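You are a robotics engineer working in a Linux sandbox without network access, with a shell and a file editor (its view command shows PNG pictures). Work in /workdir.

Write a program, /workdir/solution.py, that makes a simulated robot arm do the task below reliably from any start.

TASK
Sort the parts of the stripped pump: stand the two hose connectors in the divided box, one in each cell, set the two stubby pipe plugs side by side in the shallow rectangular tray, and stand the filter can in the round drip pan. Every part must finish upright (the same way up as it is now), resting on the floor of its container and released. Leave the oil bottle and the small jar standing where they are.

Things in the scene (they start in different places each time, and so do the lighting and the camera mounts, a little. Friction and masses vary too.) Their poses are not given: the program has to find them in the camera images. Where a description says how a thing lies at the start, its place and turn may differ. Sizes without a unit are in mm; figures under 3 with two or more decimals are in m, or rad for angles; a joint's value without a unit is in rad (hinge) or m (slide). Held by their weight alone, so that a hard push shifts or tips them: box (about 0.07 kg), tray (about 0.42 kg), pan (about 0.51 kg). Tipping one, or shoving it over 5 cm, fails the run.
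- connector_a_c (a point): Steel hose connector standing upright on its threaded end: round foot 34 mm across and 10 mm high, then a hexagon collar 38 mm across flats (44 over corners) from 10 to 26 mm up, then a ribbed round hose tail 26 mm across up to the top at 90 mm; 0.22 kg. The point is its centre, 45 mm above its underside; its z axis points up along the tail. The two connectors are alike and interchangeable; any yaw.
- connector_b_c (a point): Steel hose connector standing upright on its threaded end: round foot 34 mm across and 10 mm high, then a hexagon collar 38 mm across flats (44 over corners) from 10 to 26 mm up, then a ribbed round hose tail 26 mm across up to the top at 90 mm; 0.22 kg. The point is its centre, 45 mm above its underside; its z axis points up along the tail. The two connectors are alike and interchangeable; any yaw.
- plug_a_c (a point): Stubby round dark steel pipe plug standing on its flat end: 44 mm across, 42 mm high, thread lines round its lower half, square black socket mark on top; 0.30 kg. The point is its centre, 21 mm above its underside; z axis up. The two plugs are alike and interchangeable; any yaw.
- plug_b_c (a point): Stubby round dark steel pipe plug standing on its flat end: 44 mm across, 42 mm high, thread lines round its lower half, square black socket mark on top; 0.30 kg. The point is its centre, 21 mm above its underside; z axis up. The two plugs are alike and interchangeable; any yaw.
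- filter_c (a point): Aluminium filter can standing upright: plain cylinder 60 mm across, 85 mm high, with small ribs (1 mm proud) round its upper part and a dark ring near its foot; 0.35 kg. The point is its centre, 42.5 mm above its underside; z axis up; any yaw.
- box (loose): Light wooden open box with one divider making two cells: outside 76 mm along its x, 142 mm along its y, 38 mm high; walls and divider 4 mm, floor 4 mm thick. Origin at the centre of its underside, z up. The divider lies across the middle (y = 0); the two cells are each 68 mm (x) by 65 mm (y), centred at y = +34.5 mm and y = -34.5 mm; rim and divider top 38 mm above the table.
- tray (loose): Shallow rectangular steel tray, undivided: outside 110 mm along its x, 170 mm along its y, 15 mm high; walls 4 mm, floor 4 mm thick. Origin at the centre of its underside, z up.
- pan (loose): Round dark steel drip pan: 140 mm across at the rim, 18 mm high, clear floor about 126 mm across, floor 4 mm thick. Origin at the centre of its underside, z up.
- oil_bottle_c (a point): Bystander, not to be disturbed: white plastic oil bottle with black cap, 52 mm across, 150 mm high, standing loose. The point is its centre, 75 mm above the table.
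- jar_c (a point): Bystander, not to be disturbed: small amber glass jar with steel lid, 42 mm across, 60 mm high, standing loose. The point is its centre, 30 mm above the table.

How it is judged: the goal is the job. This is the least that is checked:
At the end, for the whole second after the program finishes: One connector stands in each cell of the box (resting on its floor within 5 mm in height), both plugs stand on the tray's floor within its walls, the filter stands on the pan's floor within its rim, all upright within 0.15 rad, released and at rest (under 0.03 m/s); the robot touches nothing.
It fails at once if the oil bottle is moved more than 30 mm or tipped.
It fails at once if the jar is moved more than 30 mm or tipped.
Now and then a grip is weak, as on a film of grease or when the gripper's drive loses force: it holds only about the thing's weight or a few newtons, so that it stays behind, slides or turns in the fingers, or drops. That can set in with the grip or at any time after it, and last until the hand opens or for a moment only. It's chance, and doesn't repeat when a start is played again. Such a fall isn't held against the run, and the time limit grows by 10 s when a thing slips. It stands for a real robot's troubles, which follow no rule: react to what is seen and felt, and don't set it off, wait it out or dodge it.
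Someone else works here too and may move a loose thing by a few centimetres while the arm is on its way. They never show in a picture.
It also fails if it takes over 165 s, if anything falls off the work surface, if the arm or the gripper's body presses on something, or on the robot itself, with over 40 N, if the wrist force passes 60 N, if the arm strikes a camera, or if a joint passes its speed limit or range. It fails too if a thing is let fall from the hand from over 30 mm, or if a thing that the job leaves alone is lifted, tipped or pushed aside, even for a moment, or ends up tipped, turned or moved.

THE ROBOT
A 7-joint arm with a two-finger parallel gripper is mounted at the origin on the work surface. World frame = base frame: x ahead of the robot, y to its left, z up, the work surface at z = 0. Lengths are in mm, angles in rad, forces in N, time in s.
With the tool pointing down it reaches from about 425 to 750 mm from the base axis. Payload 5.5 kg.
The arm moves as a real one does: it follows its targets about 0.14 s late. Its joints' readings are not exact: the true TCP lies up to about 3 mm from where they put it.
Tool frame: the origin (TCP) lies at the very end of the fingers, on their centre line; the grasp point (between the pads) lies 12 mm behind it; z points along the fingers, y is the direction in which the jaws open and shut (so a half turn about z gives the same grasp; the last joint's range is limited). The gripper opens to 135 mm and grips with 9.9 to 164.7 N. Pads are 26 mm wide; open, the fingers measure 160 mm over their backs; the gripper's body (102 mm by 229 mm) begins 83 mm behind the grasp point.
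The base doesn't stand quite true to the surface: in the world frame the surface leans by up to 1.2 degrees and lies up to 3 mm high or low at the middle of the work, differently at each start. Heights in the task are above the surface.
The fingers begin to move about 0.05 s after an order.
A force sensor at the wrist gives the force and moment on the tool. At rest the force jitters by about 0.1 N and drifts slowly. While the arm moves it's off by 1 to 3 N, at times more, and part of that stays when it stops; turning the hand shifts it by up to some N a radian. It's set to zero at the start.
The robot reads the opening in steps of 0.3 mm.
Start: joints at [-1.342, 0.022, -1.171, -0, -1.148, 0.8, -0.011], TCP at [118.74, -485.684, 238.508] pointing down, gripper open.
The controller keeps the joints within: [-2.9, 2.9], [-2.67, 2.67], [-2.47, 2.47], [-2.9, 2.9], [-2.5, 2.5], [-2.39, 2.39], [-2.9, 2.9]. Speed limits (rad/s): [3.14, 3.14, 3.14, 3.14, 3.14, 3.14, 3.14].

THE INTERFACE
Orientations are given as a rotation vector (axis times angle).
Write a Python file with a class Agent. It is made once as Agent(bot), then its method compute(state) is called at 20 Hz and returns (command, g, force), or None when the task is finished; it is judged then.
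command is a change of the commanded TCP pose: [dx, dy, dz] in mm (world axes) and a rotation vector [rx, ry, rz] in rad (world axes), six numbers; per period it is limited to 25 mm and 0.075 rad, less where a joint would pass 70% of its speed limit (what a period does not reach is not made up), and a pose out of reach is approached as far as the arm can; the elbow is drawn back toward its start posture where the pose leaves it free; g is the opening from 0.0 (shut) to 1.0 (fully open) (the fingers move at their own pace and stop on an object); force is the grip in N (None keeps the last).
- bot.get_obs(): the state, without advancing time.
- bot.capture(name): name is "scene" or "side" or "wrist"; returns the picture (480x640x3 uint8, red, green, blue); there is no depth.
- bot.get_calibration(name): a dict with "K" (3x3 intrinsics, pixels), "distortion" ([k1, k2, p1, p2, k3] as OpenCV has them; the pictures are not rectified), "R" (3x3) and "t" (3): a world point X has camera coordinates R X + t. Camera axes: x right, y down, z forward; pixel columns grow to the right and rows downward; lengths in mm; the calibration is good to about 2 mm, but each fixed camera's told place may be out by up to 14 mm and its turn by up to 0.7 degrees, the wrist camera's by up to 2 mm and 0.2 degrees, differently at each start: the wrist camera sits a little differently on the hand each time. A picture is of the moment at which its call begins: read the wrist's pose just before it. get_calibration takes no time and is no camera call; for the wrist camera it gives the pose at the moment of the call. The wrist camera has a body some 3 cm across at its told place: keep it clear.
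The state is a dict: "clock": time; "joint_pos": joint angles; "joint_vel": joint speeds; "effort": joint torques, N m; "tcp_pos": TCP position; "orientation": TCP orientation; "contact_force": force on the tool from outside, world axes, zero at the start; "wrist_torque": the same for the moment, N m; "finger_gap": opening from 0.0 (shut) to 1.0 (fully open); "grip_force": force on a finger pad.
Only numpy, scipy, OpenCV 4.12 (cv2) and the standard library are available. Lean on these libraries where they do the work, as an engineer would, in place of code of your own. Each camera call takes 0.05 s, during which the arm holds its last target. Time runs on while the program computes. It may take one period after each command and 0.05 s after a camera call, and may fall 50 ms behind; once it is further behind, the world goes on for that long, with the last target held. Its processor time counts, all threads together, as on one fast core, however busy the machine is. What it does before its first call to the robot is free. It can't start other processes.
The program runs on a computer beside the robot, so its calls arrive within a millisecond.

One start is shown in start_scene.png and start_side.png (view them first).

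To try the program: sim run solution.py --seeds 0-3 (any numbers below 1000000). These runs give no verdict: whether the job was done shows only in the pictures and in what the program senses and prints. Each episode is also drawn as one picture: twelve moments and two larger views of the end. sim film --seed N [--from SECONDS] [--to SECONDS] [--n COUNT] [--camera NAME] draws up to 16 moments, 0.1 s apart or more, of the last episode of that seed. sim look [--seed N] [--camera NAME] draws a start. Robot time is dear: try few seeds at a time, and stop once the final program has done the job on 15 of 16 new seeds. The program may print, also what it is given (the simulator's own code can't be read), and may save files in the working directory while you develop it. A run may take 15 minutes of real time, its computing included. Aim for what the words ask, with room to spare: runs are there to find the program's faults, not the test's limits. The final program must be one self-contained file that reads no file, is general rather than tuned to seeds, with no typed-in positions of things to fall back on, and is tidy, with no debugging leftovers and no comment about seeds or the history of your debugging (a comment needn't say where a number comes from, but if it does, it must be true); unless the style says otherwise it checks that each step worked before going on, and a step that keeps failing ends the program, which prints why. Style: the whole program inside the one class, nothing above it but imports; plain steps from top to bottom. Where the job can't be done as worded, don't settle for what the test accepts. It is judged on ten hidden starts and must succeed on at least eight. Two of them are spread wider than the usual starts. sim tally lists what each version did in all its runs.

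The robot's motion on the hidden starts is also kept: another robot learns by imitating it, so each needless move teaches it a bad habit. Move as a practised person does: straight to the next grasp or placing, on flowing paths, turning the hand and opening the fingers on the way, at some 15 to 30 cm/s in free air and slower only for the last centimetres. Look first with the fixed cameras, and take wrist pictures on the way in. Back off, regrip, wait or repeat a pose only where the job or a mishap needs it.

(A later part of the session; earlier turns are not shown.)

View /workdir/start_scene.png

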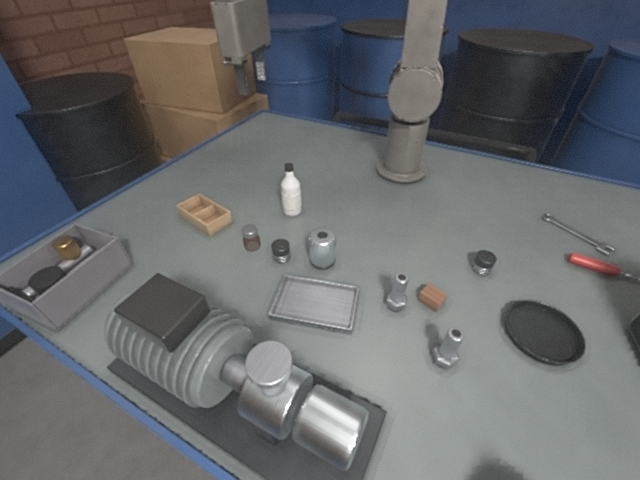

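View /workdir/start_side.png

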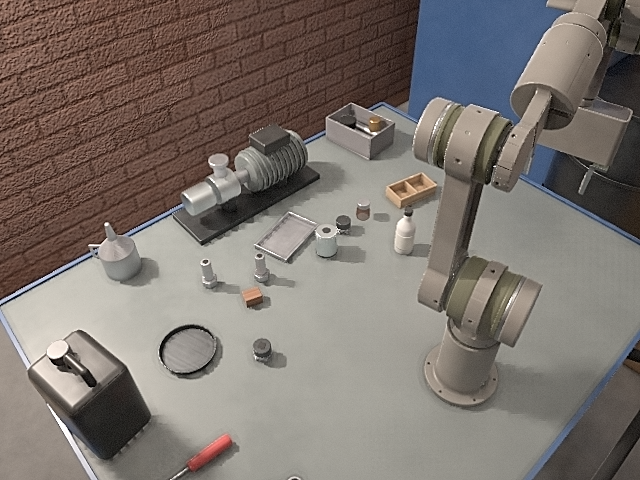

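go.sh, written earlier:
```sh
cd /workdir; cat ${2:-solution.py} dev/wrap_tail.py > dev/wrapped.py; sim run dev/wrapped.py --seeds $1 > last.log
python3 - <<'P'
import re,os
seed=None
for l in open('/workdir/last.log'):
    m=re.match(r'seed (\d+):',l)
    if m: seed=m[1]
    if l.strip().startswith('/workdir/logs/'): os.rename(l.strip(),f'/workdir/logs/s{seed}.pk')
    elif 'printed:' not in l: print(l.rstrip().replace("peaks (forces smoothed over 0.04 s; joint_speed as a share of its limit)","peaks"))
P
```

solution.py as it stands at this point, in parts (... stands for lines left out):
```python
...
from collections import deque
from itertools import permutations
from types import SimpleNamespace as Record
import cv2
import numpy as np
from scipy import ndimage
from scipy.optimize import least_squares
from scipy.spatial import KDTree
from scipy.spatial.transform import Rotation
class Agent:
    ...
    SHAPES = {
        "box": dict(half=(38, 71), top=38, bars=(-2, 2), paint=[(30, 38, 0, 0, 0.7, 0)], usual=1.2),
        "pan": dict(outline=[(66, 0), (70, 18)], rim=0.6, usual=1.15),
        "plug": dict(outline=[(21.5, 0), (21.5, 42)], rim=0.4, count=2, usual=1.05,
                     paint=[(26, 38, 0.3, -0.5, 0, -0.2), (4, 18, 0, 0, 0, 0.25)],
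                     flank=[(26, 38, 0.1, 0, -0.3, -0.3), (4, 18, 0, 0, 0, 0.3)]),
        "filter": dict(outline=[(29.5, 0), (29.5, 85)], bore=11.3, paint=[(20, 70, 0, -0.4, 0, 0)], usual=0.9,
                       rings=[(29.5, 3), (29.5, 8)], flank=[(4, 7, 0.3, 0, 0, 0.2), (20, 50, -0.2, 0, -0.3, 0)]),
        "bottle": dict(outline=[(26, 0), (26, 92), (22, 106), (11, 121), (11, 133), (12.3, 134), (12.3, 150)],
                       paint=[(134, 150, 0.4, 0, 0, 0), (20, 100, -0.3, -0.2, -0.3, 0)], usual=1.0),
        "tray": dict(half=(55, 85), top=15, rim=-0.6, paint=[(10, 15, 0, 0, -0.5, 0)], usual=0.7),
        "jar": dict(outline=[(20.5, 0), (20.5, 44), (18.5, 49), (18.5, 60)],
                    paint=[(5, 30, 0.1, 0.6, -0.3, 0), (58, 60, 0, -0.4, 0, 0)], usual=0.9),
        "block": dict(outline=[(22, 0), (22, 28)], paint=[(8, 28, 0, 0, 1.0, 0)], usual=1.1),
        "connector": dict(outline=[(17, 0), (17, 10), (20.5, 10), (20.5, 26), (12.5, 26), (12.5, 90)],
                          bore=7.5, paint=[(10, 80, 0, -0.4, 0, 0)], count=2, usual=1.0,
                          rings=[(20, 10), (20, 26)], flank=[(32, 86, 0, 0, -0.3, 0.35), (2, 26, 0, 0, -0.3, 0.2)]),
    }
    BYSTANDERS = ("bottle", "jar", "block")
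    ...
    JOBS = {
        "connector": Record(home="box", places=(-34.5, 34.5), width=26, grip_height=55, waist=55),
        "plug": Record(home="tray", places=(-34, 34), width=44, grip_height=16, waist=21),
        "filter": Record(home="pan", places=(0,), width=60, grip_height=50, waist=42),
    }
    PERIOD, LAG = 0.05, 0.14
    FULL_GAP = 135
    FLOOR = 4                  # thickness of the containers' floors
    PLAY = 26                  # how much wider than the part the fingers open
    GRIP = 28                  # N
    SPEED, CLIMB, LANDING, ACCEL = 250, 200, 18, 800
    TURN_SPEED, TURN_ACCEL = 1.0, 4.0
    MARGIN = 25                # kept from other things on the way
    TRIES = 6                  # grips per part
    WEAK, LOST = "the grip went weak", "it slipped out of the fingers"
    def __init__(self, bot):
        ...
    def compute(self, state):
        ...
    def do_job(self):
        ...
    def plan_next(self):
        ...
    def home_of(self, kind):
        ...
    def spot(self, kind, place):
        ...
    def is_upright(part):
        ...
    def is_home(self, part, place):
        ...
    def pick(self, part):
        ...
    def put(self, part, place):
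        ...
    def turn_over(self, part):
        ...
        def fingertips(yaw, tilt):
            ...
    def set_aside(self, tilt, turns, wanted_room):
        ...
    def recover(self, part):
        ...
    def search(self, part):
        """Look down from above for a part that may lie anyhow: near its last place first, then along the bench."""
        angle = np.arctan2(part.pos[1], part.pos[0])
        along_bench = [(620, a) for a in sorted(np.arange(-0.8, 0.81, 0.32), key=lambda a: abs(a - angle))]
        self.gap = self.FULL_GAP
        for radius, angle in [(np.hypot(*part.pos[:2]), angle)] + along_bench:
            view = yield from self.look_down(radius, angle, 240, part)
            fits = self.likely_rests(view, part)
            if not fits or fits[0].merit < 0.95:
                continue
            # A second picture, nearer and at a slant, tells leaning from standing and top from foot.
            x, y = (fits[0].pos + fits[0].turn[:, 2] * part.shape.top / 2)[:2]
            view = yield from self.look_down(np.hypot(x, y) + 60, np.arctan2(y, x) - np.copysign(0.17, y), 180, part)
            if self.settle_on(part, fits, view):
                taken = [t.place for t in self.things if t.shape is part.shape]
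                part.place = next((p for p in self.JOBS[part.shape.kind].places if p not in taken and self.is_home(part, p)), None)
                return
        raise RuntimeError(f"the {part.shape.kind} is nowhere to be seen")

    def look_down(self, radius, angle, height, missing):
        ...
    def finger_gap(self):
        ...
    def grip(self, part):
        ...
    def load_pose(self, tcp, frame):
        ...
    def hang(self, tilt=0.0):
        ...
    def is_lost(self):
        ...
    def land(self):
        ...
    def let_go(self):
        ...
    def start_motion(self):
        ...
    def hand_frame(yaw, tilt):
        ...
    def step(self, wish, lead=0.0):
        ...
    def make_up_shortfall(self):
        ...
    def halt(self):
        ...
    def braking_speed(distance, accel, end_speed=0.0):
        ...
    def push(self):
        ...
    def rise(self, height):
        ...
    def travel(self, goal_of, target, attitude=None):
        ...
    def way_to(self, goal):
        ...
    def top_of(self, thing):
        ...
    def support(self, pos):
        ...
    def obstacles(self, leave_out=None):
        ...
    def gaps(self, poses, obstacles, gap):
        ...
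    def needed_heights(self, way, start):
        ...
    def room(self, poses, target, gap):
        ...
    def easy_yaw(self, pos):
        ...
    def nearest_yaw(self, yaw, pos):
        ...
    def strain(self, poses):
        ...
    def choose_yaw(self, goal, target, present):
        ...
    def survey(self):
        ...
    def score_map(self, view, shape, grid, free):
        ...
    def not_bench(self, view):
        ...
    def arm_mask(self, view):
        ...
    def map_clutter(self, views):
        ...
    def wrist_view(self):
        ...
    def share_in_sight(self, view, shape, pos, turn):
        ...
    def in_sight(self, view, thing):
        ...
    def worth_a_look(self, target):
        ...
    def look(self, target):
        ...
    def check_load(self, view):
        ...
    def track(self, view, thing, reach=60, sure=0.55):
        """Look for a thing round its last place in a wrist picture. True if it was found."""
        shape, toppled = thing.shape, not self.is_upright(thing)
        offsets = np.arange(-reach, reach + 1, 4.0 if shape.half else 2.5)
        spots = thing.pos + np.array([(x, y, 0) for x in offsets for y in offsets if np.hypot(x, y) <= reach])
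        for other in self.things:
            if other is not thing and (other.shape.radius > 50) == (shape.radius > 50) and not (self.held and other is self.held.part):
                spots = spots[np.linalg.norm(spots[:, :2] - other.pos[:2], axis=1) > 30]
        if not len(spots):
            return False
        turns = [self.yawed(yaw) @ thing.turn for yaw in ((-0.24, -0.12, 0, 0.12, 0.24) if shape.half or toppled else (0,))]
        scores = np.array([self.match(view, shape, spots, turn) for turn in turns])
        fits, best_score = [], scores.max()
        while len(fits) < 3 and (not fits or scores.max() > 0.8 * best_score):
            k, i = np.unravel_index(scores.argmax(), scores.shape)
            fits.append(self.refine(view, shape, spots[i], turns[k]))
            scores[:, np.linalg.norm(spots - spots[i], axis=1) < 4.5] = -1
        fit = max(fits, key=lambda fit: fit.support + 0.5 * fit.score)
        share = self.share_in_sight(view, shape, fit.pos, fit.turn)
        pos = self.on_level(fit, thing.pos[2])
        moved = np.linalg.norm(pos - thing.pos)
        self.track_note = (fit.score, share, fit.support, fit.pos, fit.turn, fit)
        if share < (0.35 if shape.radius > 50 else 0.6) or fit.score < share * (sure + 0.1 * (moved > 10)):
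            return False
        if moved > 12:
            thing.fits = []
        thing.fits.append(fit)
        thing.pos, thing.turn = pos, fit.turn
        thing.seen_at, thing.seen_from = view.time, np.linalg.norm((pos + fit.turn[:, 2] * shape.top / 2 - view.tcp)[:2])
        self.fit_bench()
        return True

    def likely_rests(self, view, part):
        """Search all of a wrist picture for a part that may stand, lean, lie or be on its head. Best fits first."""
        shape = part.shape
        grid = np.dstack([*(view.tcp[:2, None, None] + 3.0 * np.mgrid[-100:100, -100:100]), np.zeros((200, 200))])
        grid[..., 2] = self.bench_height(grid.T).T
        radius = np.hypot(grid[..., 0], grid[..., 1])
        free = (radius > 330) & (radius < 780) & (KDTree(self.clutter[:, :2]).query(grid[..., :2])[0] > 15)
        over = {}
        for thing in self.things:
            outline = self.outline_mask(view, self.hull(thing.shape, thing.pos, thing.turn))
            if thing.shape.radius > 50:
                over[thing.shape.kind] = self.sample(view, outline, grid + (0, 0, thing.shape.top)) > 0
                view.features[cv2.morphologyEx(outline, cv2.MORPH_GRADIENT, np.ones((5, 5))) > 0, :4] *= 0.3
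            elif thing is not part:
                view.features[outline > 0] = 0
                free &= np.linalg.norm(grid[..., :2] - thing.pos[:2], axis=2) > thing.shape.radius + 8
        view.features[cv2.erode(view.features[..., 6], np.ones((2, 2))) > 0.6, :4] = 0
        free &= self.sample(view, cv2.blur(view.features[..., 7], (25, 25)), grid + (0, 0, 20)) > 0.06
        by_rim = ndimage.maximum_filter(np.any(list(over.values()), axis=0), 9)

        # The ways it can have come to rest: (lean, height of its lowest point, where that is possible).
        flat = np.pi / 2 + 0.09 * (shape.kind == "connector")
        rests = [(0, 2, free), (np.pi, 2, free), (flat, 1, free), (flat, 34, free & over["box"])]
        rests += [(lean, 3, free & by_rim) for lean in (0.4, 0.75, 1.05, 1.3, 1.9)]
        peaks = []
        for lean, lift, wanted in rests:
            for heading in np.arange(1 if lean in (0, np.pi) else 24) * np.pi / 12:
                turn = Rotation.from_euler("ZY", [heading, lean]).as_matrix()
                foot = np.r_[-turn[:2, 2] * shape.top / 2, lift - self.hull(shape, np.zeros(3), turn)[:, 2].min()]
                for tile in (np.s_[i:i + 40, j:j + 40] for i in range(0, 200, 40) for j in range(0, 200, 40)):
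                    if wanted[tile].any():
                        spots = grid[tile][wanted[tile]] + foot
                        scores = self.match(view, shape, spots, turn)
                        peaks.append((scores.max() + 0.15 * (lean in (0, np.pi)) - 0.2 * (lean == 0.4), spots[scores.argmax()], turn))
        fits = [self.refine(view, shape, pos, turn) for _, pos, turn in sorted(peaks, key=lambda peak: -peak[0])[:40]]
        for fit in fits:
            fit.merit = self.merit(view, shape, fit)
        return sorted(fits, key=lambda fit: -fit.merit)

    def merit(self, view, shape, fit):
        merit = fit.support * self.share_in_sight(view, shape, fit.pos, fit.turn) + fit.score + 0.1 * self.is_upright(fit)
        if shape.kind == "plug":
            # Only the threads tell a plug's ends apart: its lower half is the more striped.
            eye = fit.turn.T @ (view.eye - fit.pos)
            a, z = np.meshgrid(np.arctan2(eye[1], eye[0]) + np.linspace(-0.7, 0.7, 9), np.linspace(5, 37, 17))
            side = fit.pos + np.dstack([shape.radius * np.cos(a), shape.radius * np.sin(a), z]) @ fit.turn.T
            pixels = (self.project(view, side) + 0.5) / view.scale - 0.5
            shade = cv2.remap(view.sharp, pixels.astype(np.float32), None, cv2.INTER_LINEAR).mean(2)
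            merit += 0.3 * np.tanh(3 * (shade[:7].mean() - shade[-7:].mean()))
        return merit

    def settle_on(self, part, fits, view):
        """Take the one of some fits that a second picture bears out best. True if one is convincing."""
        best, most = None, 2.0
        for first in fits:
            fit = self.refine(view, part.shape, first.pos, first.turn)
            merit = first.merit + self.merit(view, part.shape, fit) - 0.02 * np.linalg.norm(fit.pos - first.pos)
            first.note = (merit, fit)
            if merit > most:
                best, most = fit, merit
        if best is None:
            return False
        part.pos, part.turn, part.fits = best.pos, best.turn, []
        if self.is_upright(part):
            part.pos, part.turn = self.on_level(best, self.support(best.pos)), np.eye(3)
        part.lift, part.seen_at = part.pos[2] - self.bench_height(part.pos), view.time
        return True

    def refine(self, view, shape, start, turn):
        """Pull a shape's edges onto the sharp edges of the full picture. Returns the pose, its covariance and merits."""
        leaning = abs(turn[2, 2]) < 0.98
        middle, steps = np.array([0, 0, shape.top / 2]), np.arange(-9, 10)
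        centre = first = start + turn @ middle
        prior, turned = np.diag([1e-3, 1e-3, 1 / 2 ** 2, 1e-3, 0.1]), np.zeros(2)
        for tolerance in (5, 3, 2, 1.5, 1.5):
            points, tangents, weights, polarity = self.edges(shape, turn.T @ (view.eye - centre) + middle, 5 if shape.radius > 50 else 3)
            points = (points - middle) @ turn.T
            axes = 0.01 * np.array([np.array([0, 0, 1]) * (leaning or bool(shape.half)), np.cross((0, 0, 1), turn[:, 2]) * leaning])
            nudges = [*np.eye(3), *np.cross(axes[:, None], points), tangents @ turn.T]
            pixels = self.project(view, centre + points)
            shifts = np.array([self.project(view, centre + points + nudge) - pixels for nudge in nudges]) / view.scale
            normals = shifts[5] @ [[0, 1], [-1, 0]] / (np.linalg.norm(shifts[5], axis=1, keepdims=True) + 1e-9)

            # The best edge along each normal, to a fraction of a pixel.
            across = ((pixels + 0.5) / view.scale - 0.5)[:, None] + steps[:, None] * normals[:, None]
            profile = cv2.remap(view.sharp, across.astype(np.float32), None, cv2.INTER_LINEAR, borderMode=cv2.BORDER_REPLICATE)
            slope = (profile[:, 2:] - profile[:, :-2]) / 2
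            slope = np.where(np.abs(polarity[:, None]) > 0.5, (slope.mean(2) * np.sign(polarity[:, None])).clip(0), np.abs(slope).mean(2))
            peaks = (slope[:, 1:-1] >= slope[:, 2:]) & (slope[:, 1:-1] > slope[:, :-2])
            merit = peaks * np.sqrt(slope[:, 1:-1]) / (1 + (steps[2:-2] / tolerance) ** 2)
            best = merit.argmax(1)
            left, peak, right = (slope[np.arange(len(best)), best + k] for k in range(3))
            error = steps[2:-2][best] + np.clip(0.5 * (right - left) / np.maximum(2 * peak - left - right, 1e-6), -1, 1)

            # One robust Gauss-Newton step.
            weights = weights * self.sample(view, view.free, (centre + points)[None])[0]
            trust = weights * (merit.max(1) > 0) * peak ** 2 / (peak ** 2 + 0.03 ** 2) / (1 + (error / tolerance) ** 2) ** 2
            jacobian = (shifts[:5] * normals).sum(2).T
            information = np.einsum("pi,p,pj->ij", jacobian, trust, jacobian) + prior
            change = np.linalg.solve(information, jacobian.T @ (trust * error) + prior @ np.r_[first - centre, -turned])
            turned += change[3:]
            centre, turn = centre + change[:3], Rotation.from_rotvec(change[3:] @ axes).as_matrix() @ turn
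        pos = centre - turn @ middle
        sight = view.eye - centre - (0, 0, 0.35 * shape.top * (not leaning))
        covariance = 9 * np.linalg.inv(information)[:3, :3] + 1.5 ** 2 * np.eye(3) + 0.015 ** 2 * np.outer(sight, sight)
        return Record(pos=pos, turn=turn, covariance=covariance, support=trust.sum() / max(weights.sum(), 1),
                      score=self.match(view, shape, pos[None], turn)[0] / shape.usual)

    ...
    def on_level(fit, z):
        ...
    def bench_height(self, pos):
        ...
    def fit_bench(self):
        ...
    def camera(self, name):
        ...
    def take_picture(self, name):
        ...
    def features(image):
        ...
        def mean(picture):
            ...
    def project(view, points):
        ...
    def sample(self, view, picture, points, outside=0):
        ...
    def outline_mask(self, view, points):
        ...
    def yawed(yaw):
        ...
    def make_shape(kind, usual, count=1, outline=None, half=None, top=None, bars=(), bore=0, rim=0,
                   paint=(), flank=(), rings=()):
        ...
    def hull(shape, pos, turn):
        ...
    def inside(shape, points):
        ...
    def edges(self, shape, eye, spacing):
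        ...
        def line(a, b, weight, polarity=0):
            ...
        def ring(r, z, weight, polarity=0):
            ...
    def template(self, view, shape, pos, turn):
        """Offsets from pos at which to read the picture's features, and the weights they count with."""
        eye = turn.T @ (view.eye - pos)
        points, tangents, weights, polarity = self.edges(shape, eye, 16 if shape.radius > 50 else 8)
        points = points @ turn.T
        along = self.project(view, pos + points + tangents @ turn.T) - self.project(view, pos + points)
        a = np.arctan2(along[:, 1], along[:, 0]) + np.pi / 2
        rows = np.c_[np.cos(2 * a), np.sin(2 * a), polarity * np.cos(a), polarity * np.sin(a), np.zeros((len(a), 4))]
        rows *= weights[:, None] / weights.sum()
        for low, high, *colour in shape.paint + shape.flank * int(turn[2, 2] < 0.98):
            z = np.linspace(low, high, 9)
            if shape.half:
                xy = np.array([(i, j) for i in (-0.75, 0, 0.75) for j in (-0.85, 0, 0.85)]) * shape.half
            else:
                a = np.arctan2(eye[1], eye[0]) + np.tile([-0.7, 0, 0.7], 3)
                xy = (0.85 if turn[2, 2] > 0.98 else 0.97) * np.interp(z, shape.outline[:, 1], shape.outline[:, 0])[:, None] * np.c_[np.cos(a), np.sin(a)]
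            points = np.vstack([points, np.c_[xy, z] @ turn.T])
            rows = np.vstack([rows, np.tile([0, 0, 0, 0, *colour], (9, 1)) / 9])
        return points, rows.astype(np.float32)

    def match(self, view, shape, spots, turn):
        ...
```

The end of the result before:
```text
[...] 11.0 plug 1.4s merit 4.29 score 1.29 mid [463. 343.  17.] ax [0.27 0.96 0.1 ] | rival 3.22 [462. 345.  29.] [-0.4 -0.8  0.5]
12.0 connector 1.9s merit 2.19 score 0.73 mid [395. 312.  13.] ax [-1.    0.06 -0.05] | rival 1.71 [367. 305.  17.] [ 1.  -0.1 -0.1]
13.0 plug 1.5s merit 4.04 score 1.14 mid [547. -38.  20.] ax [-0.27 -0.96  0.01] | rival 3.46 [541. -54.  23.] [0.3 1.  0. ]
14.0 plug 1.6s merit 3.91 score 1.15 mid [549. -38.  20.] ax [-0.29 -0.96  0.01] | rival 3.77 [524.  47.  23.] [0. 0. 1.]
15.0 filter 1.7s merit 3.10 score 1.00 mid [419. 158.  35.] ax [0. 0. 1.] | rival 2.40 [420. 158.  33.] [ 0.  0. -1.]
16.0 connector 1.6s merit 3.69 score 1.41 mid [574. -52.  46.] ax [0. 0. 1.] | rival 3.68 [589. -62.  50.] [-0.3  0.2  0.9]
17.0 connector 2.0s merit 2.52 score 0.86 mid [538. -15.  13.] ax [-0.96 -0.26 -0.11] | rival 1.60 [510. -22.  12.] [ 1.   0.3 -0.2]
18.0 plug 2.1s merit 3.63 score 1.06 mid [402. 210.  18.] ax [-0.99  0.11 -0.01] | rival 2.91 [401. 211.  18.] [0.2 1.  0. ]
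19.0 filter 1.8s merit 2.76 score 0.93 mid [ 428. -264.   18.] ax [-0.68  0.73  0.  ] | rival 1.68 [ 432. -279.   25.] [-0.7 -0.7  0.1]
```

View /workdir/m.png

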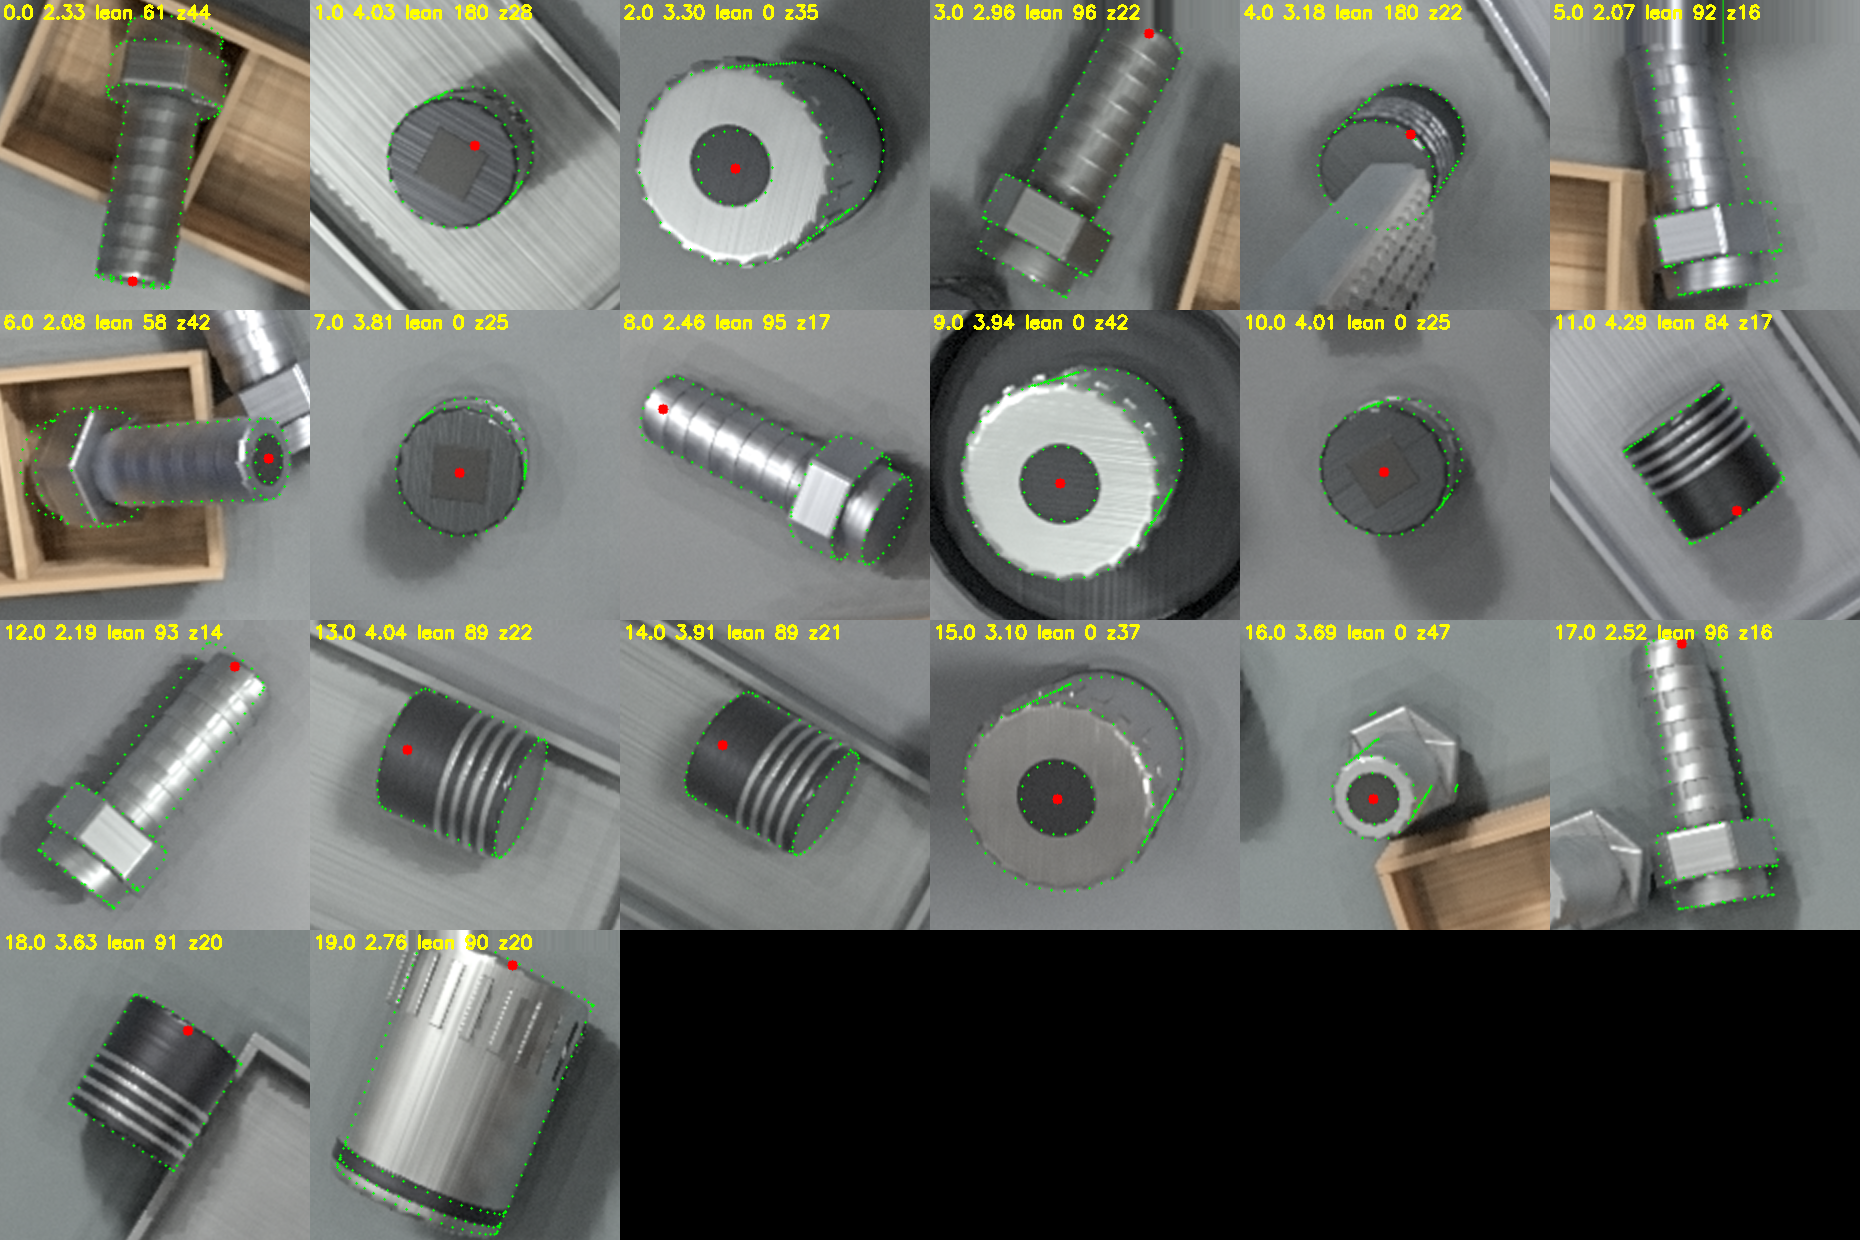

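```bash
cd /workdir; python3 - <<'E'
exec(open('dev/ed.py').read())
rep("(0.4, 0.75, 1.05, 1.3, 1.9)","(0.75, 1.05, 1.3, 1.9)"); rep(" - 0.2 * (lean == 0.4),",",")
rep("np.diag([1e-3, 1e-3, 1 / 2 ** 2, 1e-3, 0.1])","np.diag([1e-3, 1e-3, 4 if leaning else 0.2, 1e-3, 0.3])")
rep("shape.flank * int(turn[2, 2] < 0.98)","shape.flank * int(abs(turn[2, 2]) < 0.98)")
rep("(0.85 if turn[2, 2] > 0.98 else 0.97)","(0.85 if abs(turn[2, 2]) > 0.98 else 0.97)")
rep("its lower half is the more striped.","they make its lower half the brighter.")
rep("merit += 0.3 * np.tanh(3 * (shade[:7].mean() - shade[-7:].mean()))","slant = min(1, (np.hypot(*eye[:2]) / np.linalg.norm(eye) / 0.35) ** 2)\n            merit += 0.3 * slant * np.tanh(3 * (shade[:7].mean() - shade[-7:].mean()))")
rep("self.look_down(np.hypot(x, y) + 60, np.arctan2(y, x) - np.copysign(0.17, y), 180, part)","self.look_down(np.hypot(x, y), np.arctan2(y, x) - np.copysign(130, y) / np.hypot(x, y), 190, part)")
rep("best, most = None, 2.0","best, most = None, 1.85")
rep("        if share < (0.35 if shape.radius > 50 else 0.6) or fit.score < share * (sure + 0.1 * (moved > 10)):","        if share < (0.35 if shape.radius > 50 else 0.6) or fit.score < share * (sure + 0.1 * (moved > 10) - 0.08 * toppled):")
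save()
E
python3 dev/t4.py | cut -c1-120 | head -6; bash dev/go.sh 5-6 "connector=90"; python3 dev/show.py N 5 10 40;python3 dev/show.py N 6 5 30
```

```text
0.0 connector 1.7s merit 2.20 score 0.63 mid [551.  67.  41.] ax [0.87 0.   0.49] | rival 1.51 [571.  67.  53.] [-1.   0
1.0 plug 1.3s merit 3.82 score 1.03 mid [436. 476.  34.] ax [0. 0. 1.] | rival 3.79 [436. 476.  34.] [ 0.  0. -1.]
2.0 filter 1.8s merit 3.32 score 1.02 mid [371. 267.  38.] ax [0. 0. 1.] | rival 2.96 [422. 407.  48.] [0.9 0.1 0.3]
3.0 connector 1.8s merit 2.97 score 0.81 mid [491. -11.  21.] ax [-0.88  0.46 -0.1 ] | rival 2.34 [548.  72.  43.] [0.9 
4.0 plug 1.4s merit 2.97 score 0.43 mid [585. 447.  26.] ax [ 0.  0. -1.] | rival 1.99 [245. 523.  26.] [0. 0. 1.]
5.0 connector 1.9s merit 2.12 score 0.66 mid [575.  58.  20.] ax [-0.91 -0.4  -0.05] | rival 1.89 [582.  52.  33.] [0.9 
seed 5: ran (64.15 s, 14.6 s of it while the program computed)
  peaks: {'wrist_N': 55.46, 'joint_speed': 0.31}
    11.1 s, connector: it slipped out of the fingers
    21.7 s, connector: it lies ready to be stood up
    30.7 s, connector: it lies ready to be stood up
    39.9 s, connector: it lies ready to be stood up
    49.4 s, connector: it lies ready to be stood up
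    58.4 s, connector: it lies ready to be stood up
    Stopped at 62.4 s: the connector could not be put away in 6 tries
seed 6: ran (55.58 s, 11.23 s of it while the program computed)
  peaks: {'wrist_N': 18.87, 'joint_speed': 0.52}
    5.8 s, connector: it slipped out of the fingers
    16.0 s, connector: it lies ready to be stood up
    24.6 s, connector: it lies ready to be stood up
    33.3 s, connector: it lies ready to be stood up
    41.8 s, connector: it lies ready to be stood up
    50.1 s, connector: it lies ready to be stood up
    Stopped at 53.8 s: the connector could not be put away in 6 tries
seed 5 drawn, picture: /workdir/pics/film_62_5.png
seed 6 drawn, picture: /workdir/pics/film_62_6.png
2 run
10.12 TRAVEL box [ 597. -154.   62.] []
10.77 DROP
11.07 ARRIVED it slipped out of the fingers room 34.4 q7 1.25 plane [-1.62, 0.2, 1.45]
11.52 TRAVEL None [ 578. -130.  240.] [[2.92, 0.0]]
13.12 ARRIVED None room 34.4 q7 0.02 plane [-1.62, 0.2, 1.45]
13.12 FIND 15 connector 1.24 [ 525. -103.   20.] [-0.9  0.4 -0.1]
13.12 FIND 15 connector 1.08 [530. -92.  21.] [-0.9  0.5 -0.1]
13.12 TRAVEL None [490.  47. 190.] [[3.24, 0.0]]
16.57 ARRIVED None room 34.4 q7 -0.01 plane [-1.09, 0.26, 1.53]
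16.57 SETTLE 16 True 2.43 [ 524. -104.   20.] [-0.9  0.4 -0.1]
16.57 SETTLE 16 True 2.12 [530. -90.  21.] [-0.9  0.4 -0.1]
16.57 SETTLE 16 True 2.07 [529. -93.  20.] [-0.9  0.3 -0.1]
16.57 TRAVEL connector [475. -80.   9.] [[2.69, 0.0]]
18.52 ARRIVED None room 34.4 q7 0.29 plane [-1.24, 0.27, 1.48]
19.27 TRAVEL None [433. -43.  13.] [[3.04, 0.0]]
20.08 ARRIVED None room 34.4 q7 0.0 plane [-1.24, 0.27, 1.48]
20.73 TOUCH None lowered 7.0
22.08 TRAVEL None [489. -48. 240.] [[3.04, 0.0]]
22.83 ARRIVED None room 34.4 q7 -0.0 plane [-1.24, 0.27, 1.48]
22.83 FIND 21 connector 1.13 [488. -56.  21.] [-1.   0.2 -0.1]
22.83 FIND 21 connector 1.09 [489. -47.  21.] [-1.   0.  -0.1]
22.83 TRAVEL None [442.  83. 190.] [[3.33, 0.0]]
25.87 ARRIVED None room 34.4 q7 -0.02 plane [-1.22, 0.25, 1.49]
25.87 SETTLE 22 True 2.15 [487. -57.  21.] [-1.   0.2 -0.1]
25.87 SETTLE 22 True 2.09 [489. -45.  21.] [-1.   0.  -0.1]
25.87 SETTLE 22 True 1.56 [488. -34.  22.] [-1.  -0.2 -0.1]
25.87 TRAVEL connector [434. -45.   9.] [[2.93, 0.0]]
27.76 ARRIVED None room 34.4 q7 0.1 plane [-1.39, 0.26, 1.44]
28.51 TRAVEL None [435. -42.  11.] [[3.05, 0.0]]
29.16 ARRIVED None room 34.4 q7 -0.0 plane [-1.39, 0.26, 1.44]
29.71 TOUCH None lowered 6.0
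31.06 TRAVEL None [490. -46. 240.] [[3.05, 0.0]]
31.81 ARRIVED None room 34.4 q7 -0.01 plane [-1.39, 0.26, 1.44]
31.81 FIND 27 connector 1.31 [490. -41.  22.] [-1.   0.  -0.1]
31.81 FIND 27 connector 1.05 [409. -53.  -1.] [0. 0. 1.]
31.81 TRAVEL None [441.  89. 190.] [[3.34, 0.0]]
34.87 ARRIVED None room 34.4 q7 -0.01 plane [-1.37, 0.25, 1.45]
34.87 SETTLE 28 True 2.47 [490. -41.  21.] [-1.   0.  -0.1]
34.87 SETTLE 28 True 1.92 [488. -57.  22.] [-1.   0.2 -0.1]
34.87 SETTLE 28 True 1.71 [488. -27.  22.] [-1.  -0.2 -0.1]
34.87 TRAVEL connector [435. -40.  10.] [[3.12, 0.0]]
36.65 ARRIVED None room 34.4 q7 -0.09 plane [-1.46, 0.25, 1.42]
37.4 TRAVEL None [435. -40.   9.] [[3.05, 0.0]]
38.05 ARRIVED None room 34.4 q7 -0.0 plane [-1.46, 0.25, 1.42]
38.9 TOUCH None lowered 9.7
5.44 DROP
5.79 ARRIVED it slipped out of the fingers room 42.5 q7 0.8 plane [1.22, -0.18, -0.72]
6.24 TRAVEL None [ 548. -320.  240.] [[2.61, 0.0]]
7.34 ARRIVED None room 42.5 q7 0.02 plane [1.22, -0.18, -0.72]
7.34 FIND 8 connector 1.32 [ 541. -317.   20.] [0.8 0.2 0.5]
7.34 FIND 8 connector 0.96 [ 549. -313.   18.] [0.7 0.2 0.7]
7.34 TRAVEL None [ 628. -187.  190.] [[2.85, 0.0]]
9.88 ARRIVED None room 42.5 q7 -0.01 plane [1.07, -0.24, -0.58]
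9.88 SETTLE 9 True 2.62 [ 541. -317.   19.] [0.8 0.2 0.5]
9.88 SETTLE 9 True 1.58 [ 538. -319.   23.] [0.9 0.3 0.3]
9.88 SETTLE 9 True 1.54 [ 543. -322.   21.] [0.8 0.4 0.5]
9.88 TRAVEL connector [ 587. -306.   41.] [[3.38, 0.0]]
11.74 ARRIVED None room 42.5 q7 -0.74 plane [1.5, 0.07, -0.39]
12.54 TRAVEL None [ 406. -348.   47.] [[2.93, 0.0]]
14.57 ARRIVED None room 42.5 q7 -0.51 plane [1.82, 0.02, -0.45]
15.12 TOUCH None lowered 6.4
16.32 TRAVEL None [ 361. -339.  240.] [[2.39, 0.0]]
17.27 ARRIVED None room 42.5 q7 -0.03 plane [1.82, 0.02, -0.45]
17.27 FIND 17 connector 1.07 [ 370. -348.   28.] [ 1.  -0.2 -0.1]
17.27 FIND 17 connector 0.83 [ 379. -363.   28.] [ 1.  -0.  -0.1]
17.27 TRAVEL None [ 486. -249.  190.] [[2.67, 0.0]]
19.72 ARRIVED None room 42.5 q7 -0.0 plane [1.86, 0.01, -0.53]
19.72 SETTLE 18 True 2.36 [ 370. -347.   28.] [ 1.  -0.2 -0.1]
19.72 SETTLE 18 True 1.54 [ 382. -344.   26.] [ 1.  -0.2 -0.1]
19.72 SETTLE 18 True 1.49 [ 369. -361.   28.] [ 1.  -0.  -0.1]
19.72 TRAVEL connector [ 424. -358.   15.] [[2.94, 0.0]]
21.63 ARRIVED None room 42.5 q7 -0.5 plane [1.96, -0.01, -0.56]
22.38 TRAVEL None [ 408. -358.   18.] [[2.92, 0.0]]
23.03 ARRIVED None room 42.5 q7 -0.5 plane [1.96, -0.01, -0.56]
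23.58 TOUCH None lowered 5.4
24.93 TRAVEL None [ 356. -343.  240.] [[2.37, 0.0]]
25.88 ARRIVED None room 42.5 q7 -0.02 plane [1.96, -0.01, -0.56]
25.88 FIND 24 connector 1.1 [ 355. -344.   28.] [ 1.  -0.2 -0.1]
25.88 FIND 24 connector 0.89 [ 457. -374.   28.] [-1.   0.3 -0.1]
25.88 TRAVEL None [ 472. -247.  190.] [[2.66, 0.0]]
28.32 ARRIVED None room 42.5 q7 -0.02 plane [1.97, -0.01, -0.6]
28.32 SETTLE 25 True 2.32 [ 355. -343.   28.] [ 1.  -0.2 -0.1]
28.32 SETTLE 25 True 1.44 [ 354. -358.   28.] [ 1.  -0.  -0.1]
28.32 SETTLE 25 True 1.39 [ 375. -345.   27.] [ 1.  -0.2 -0.1]
28.32 TRAVEL connector [ 409. -355.   16.] [[2.93, 0.0]]
```

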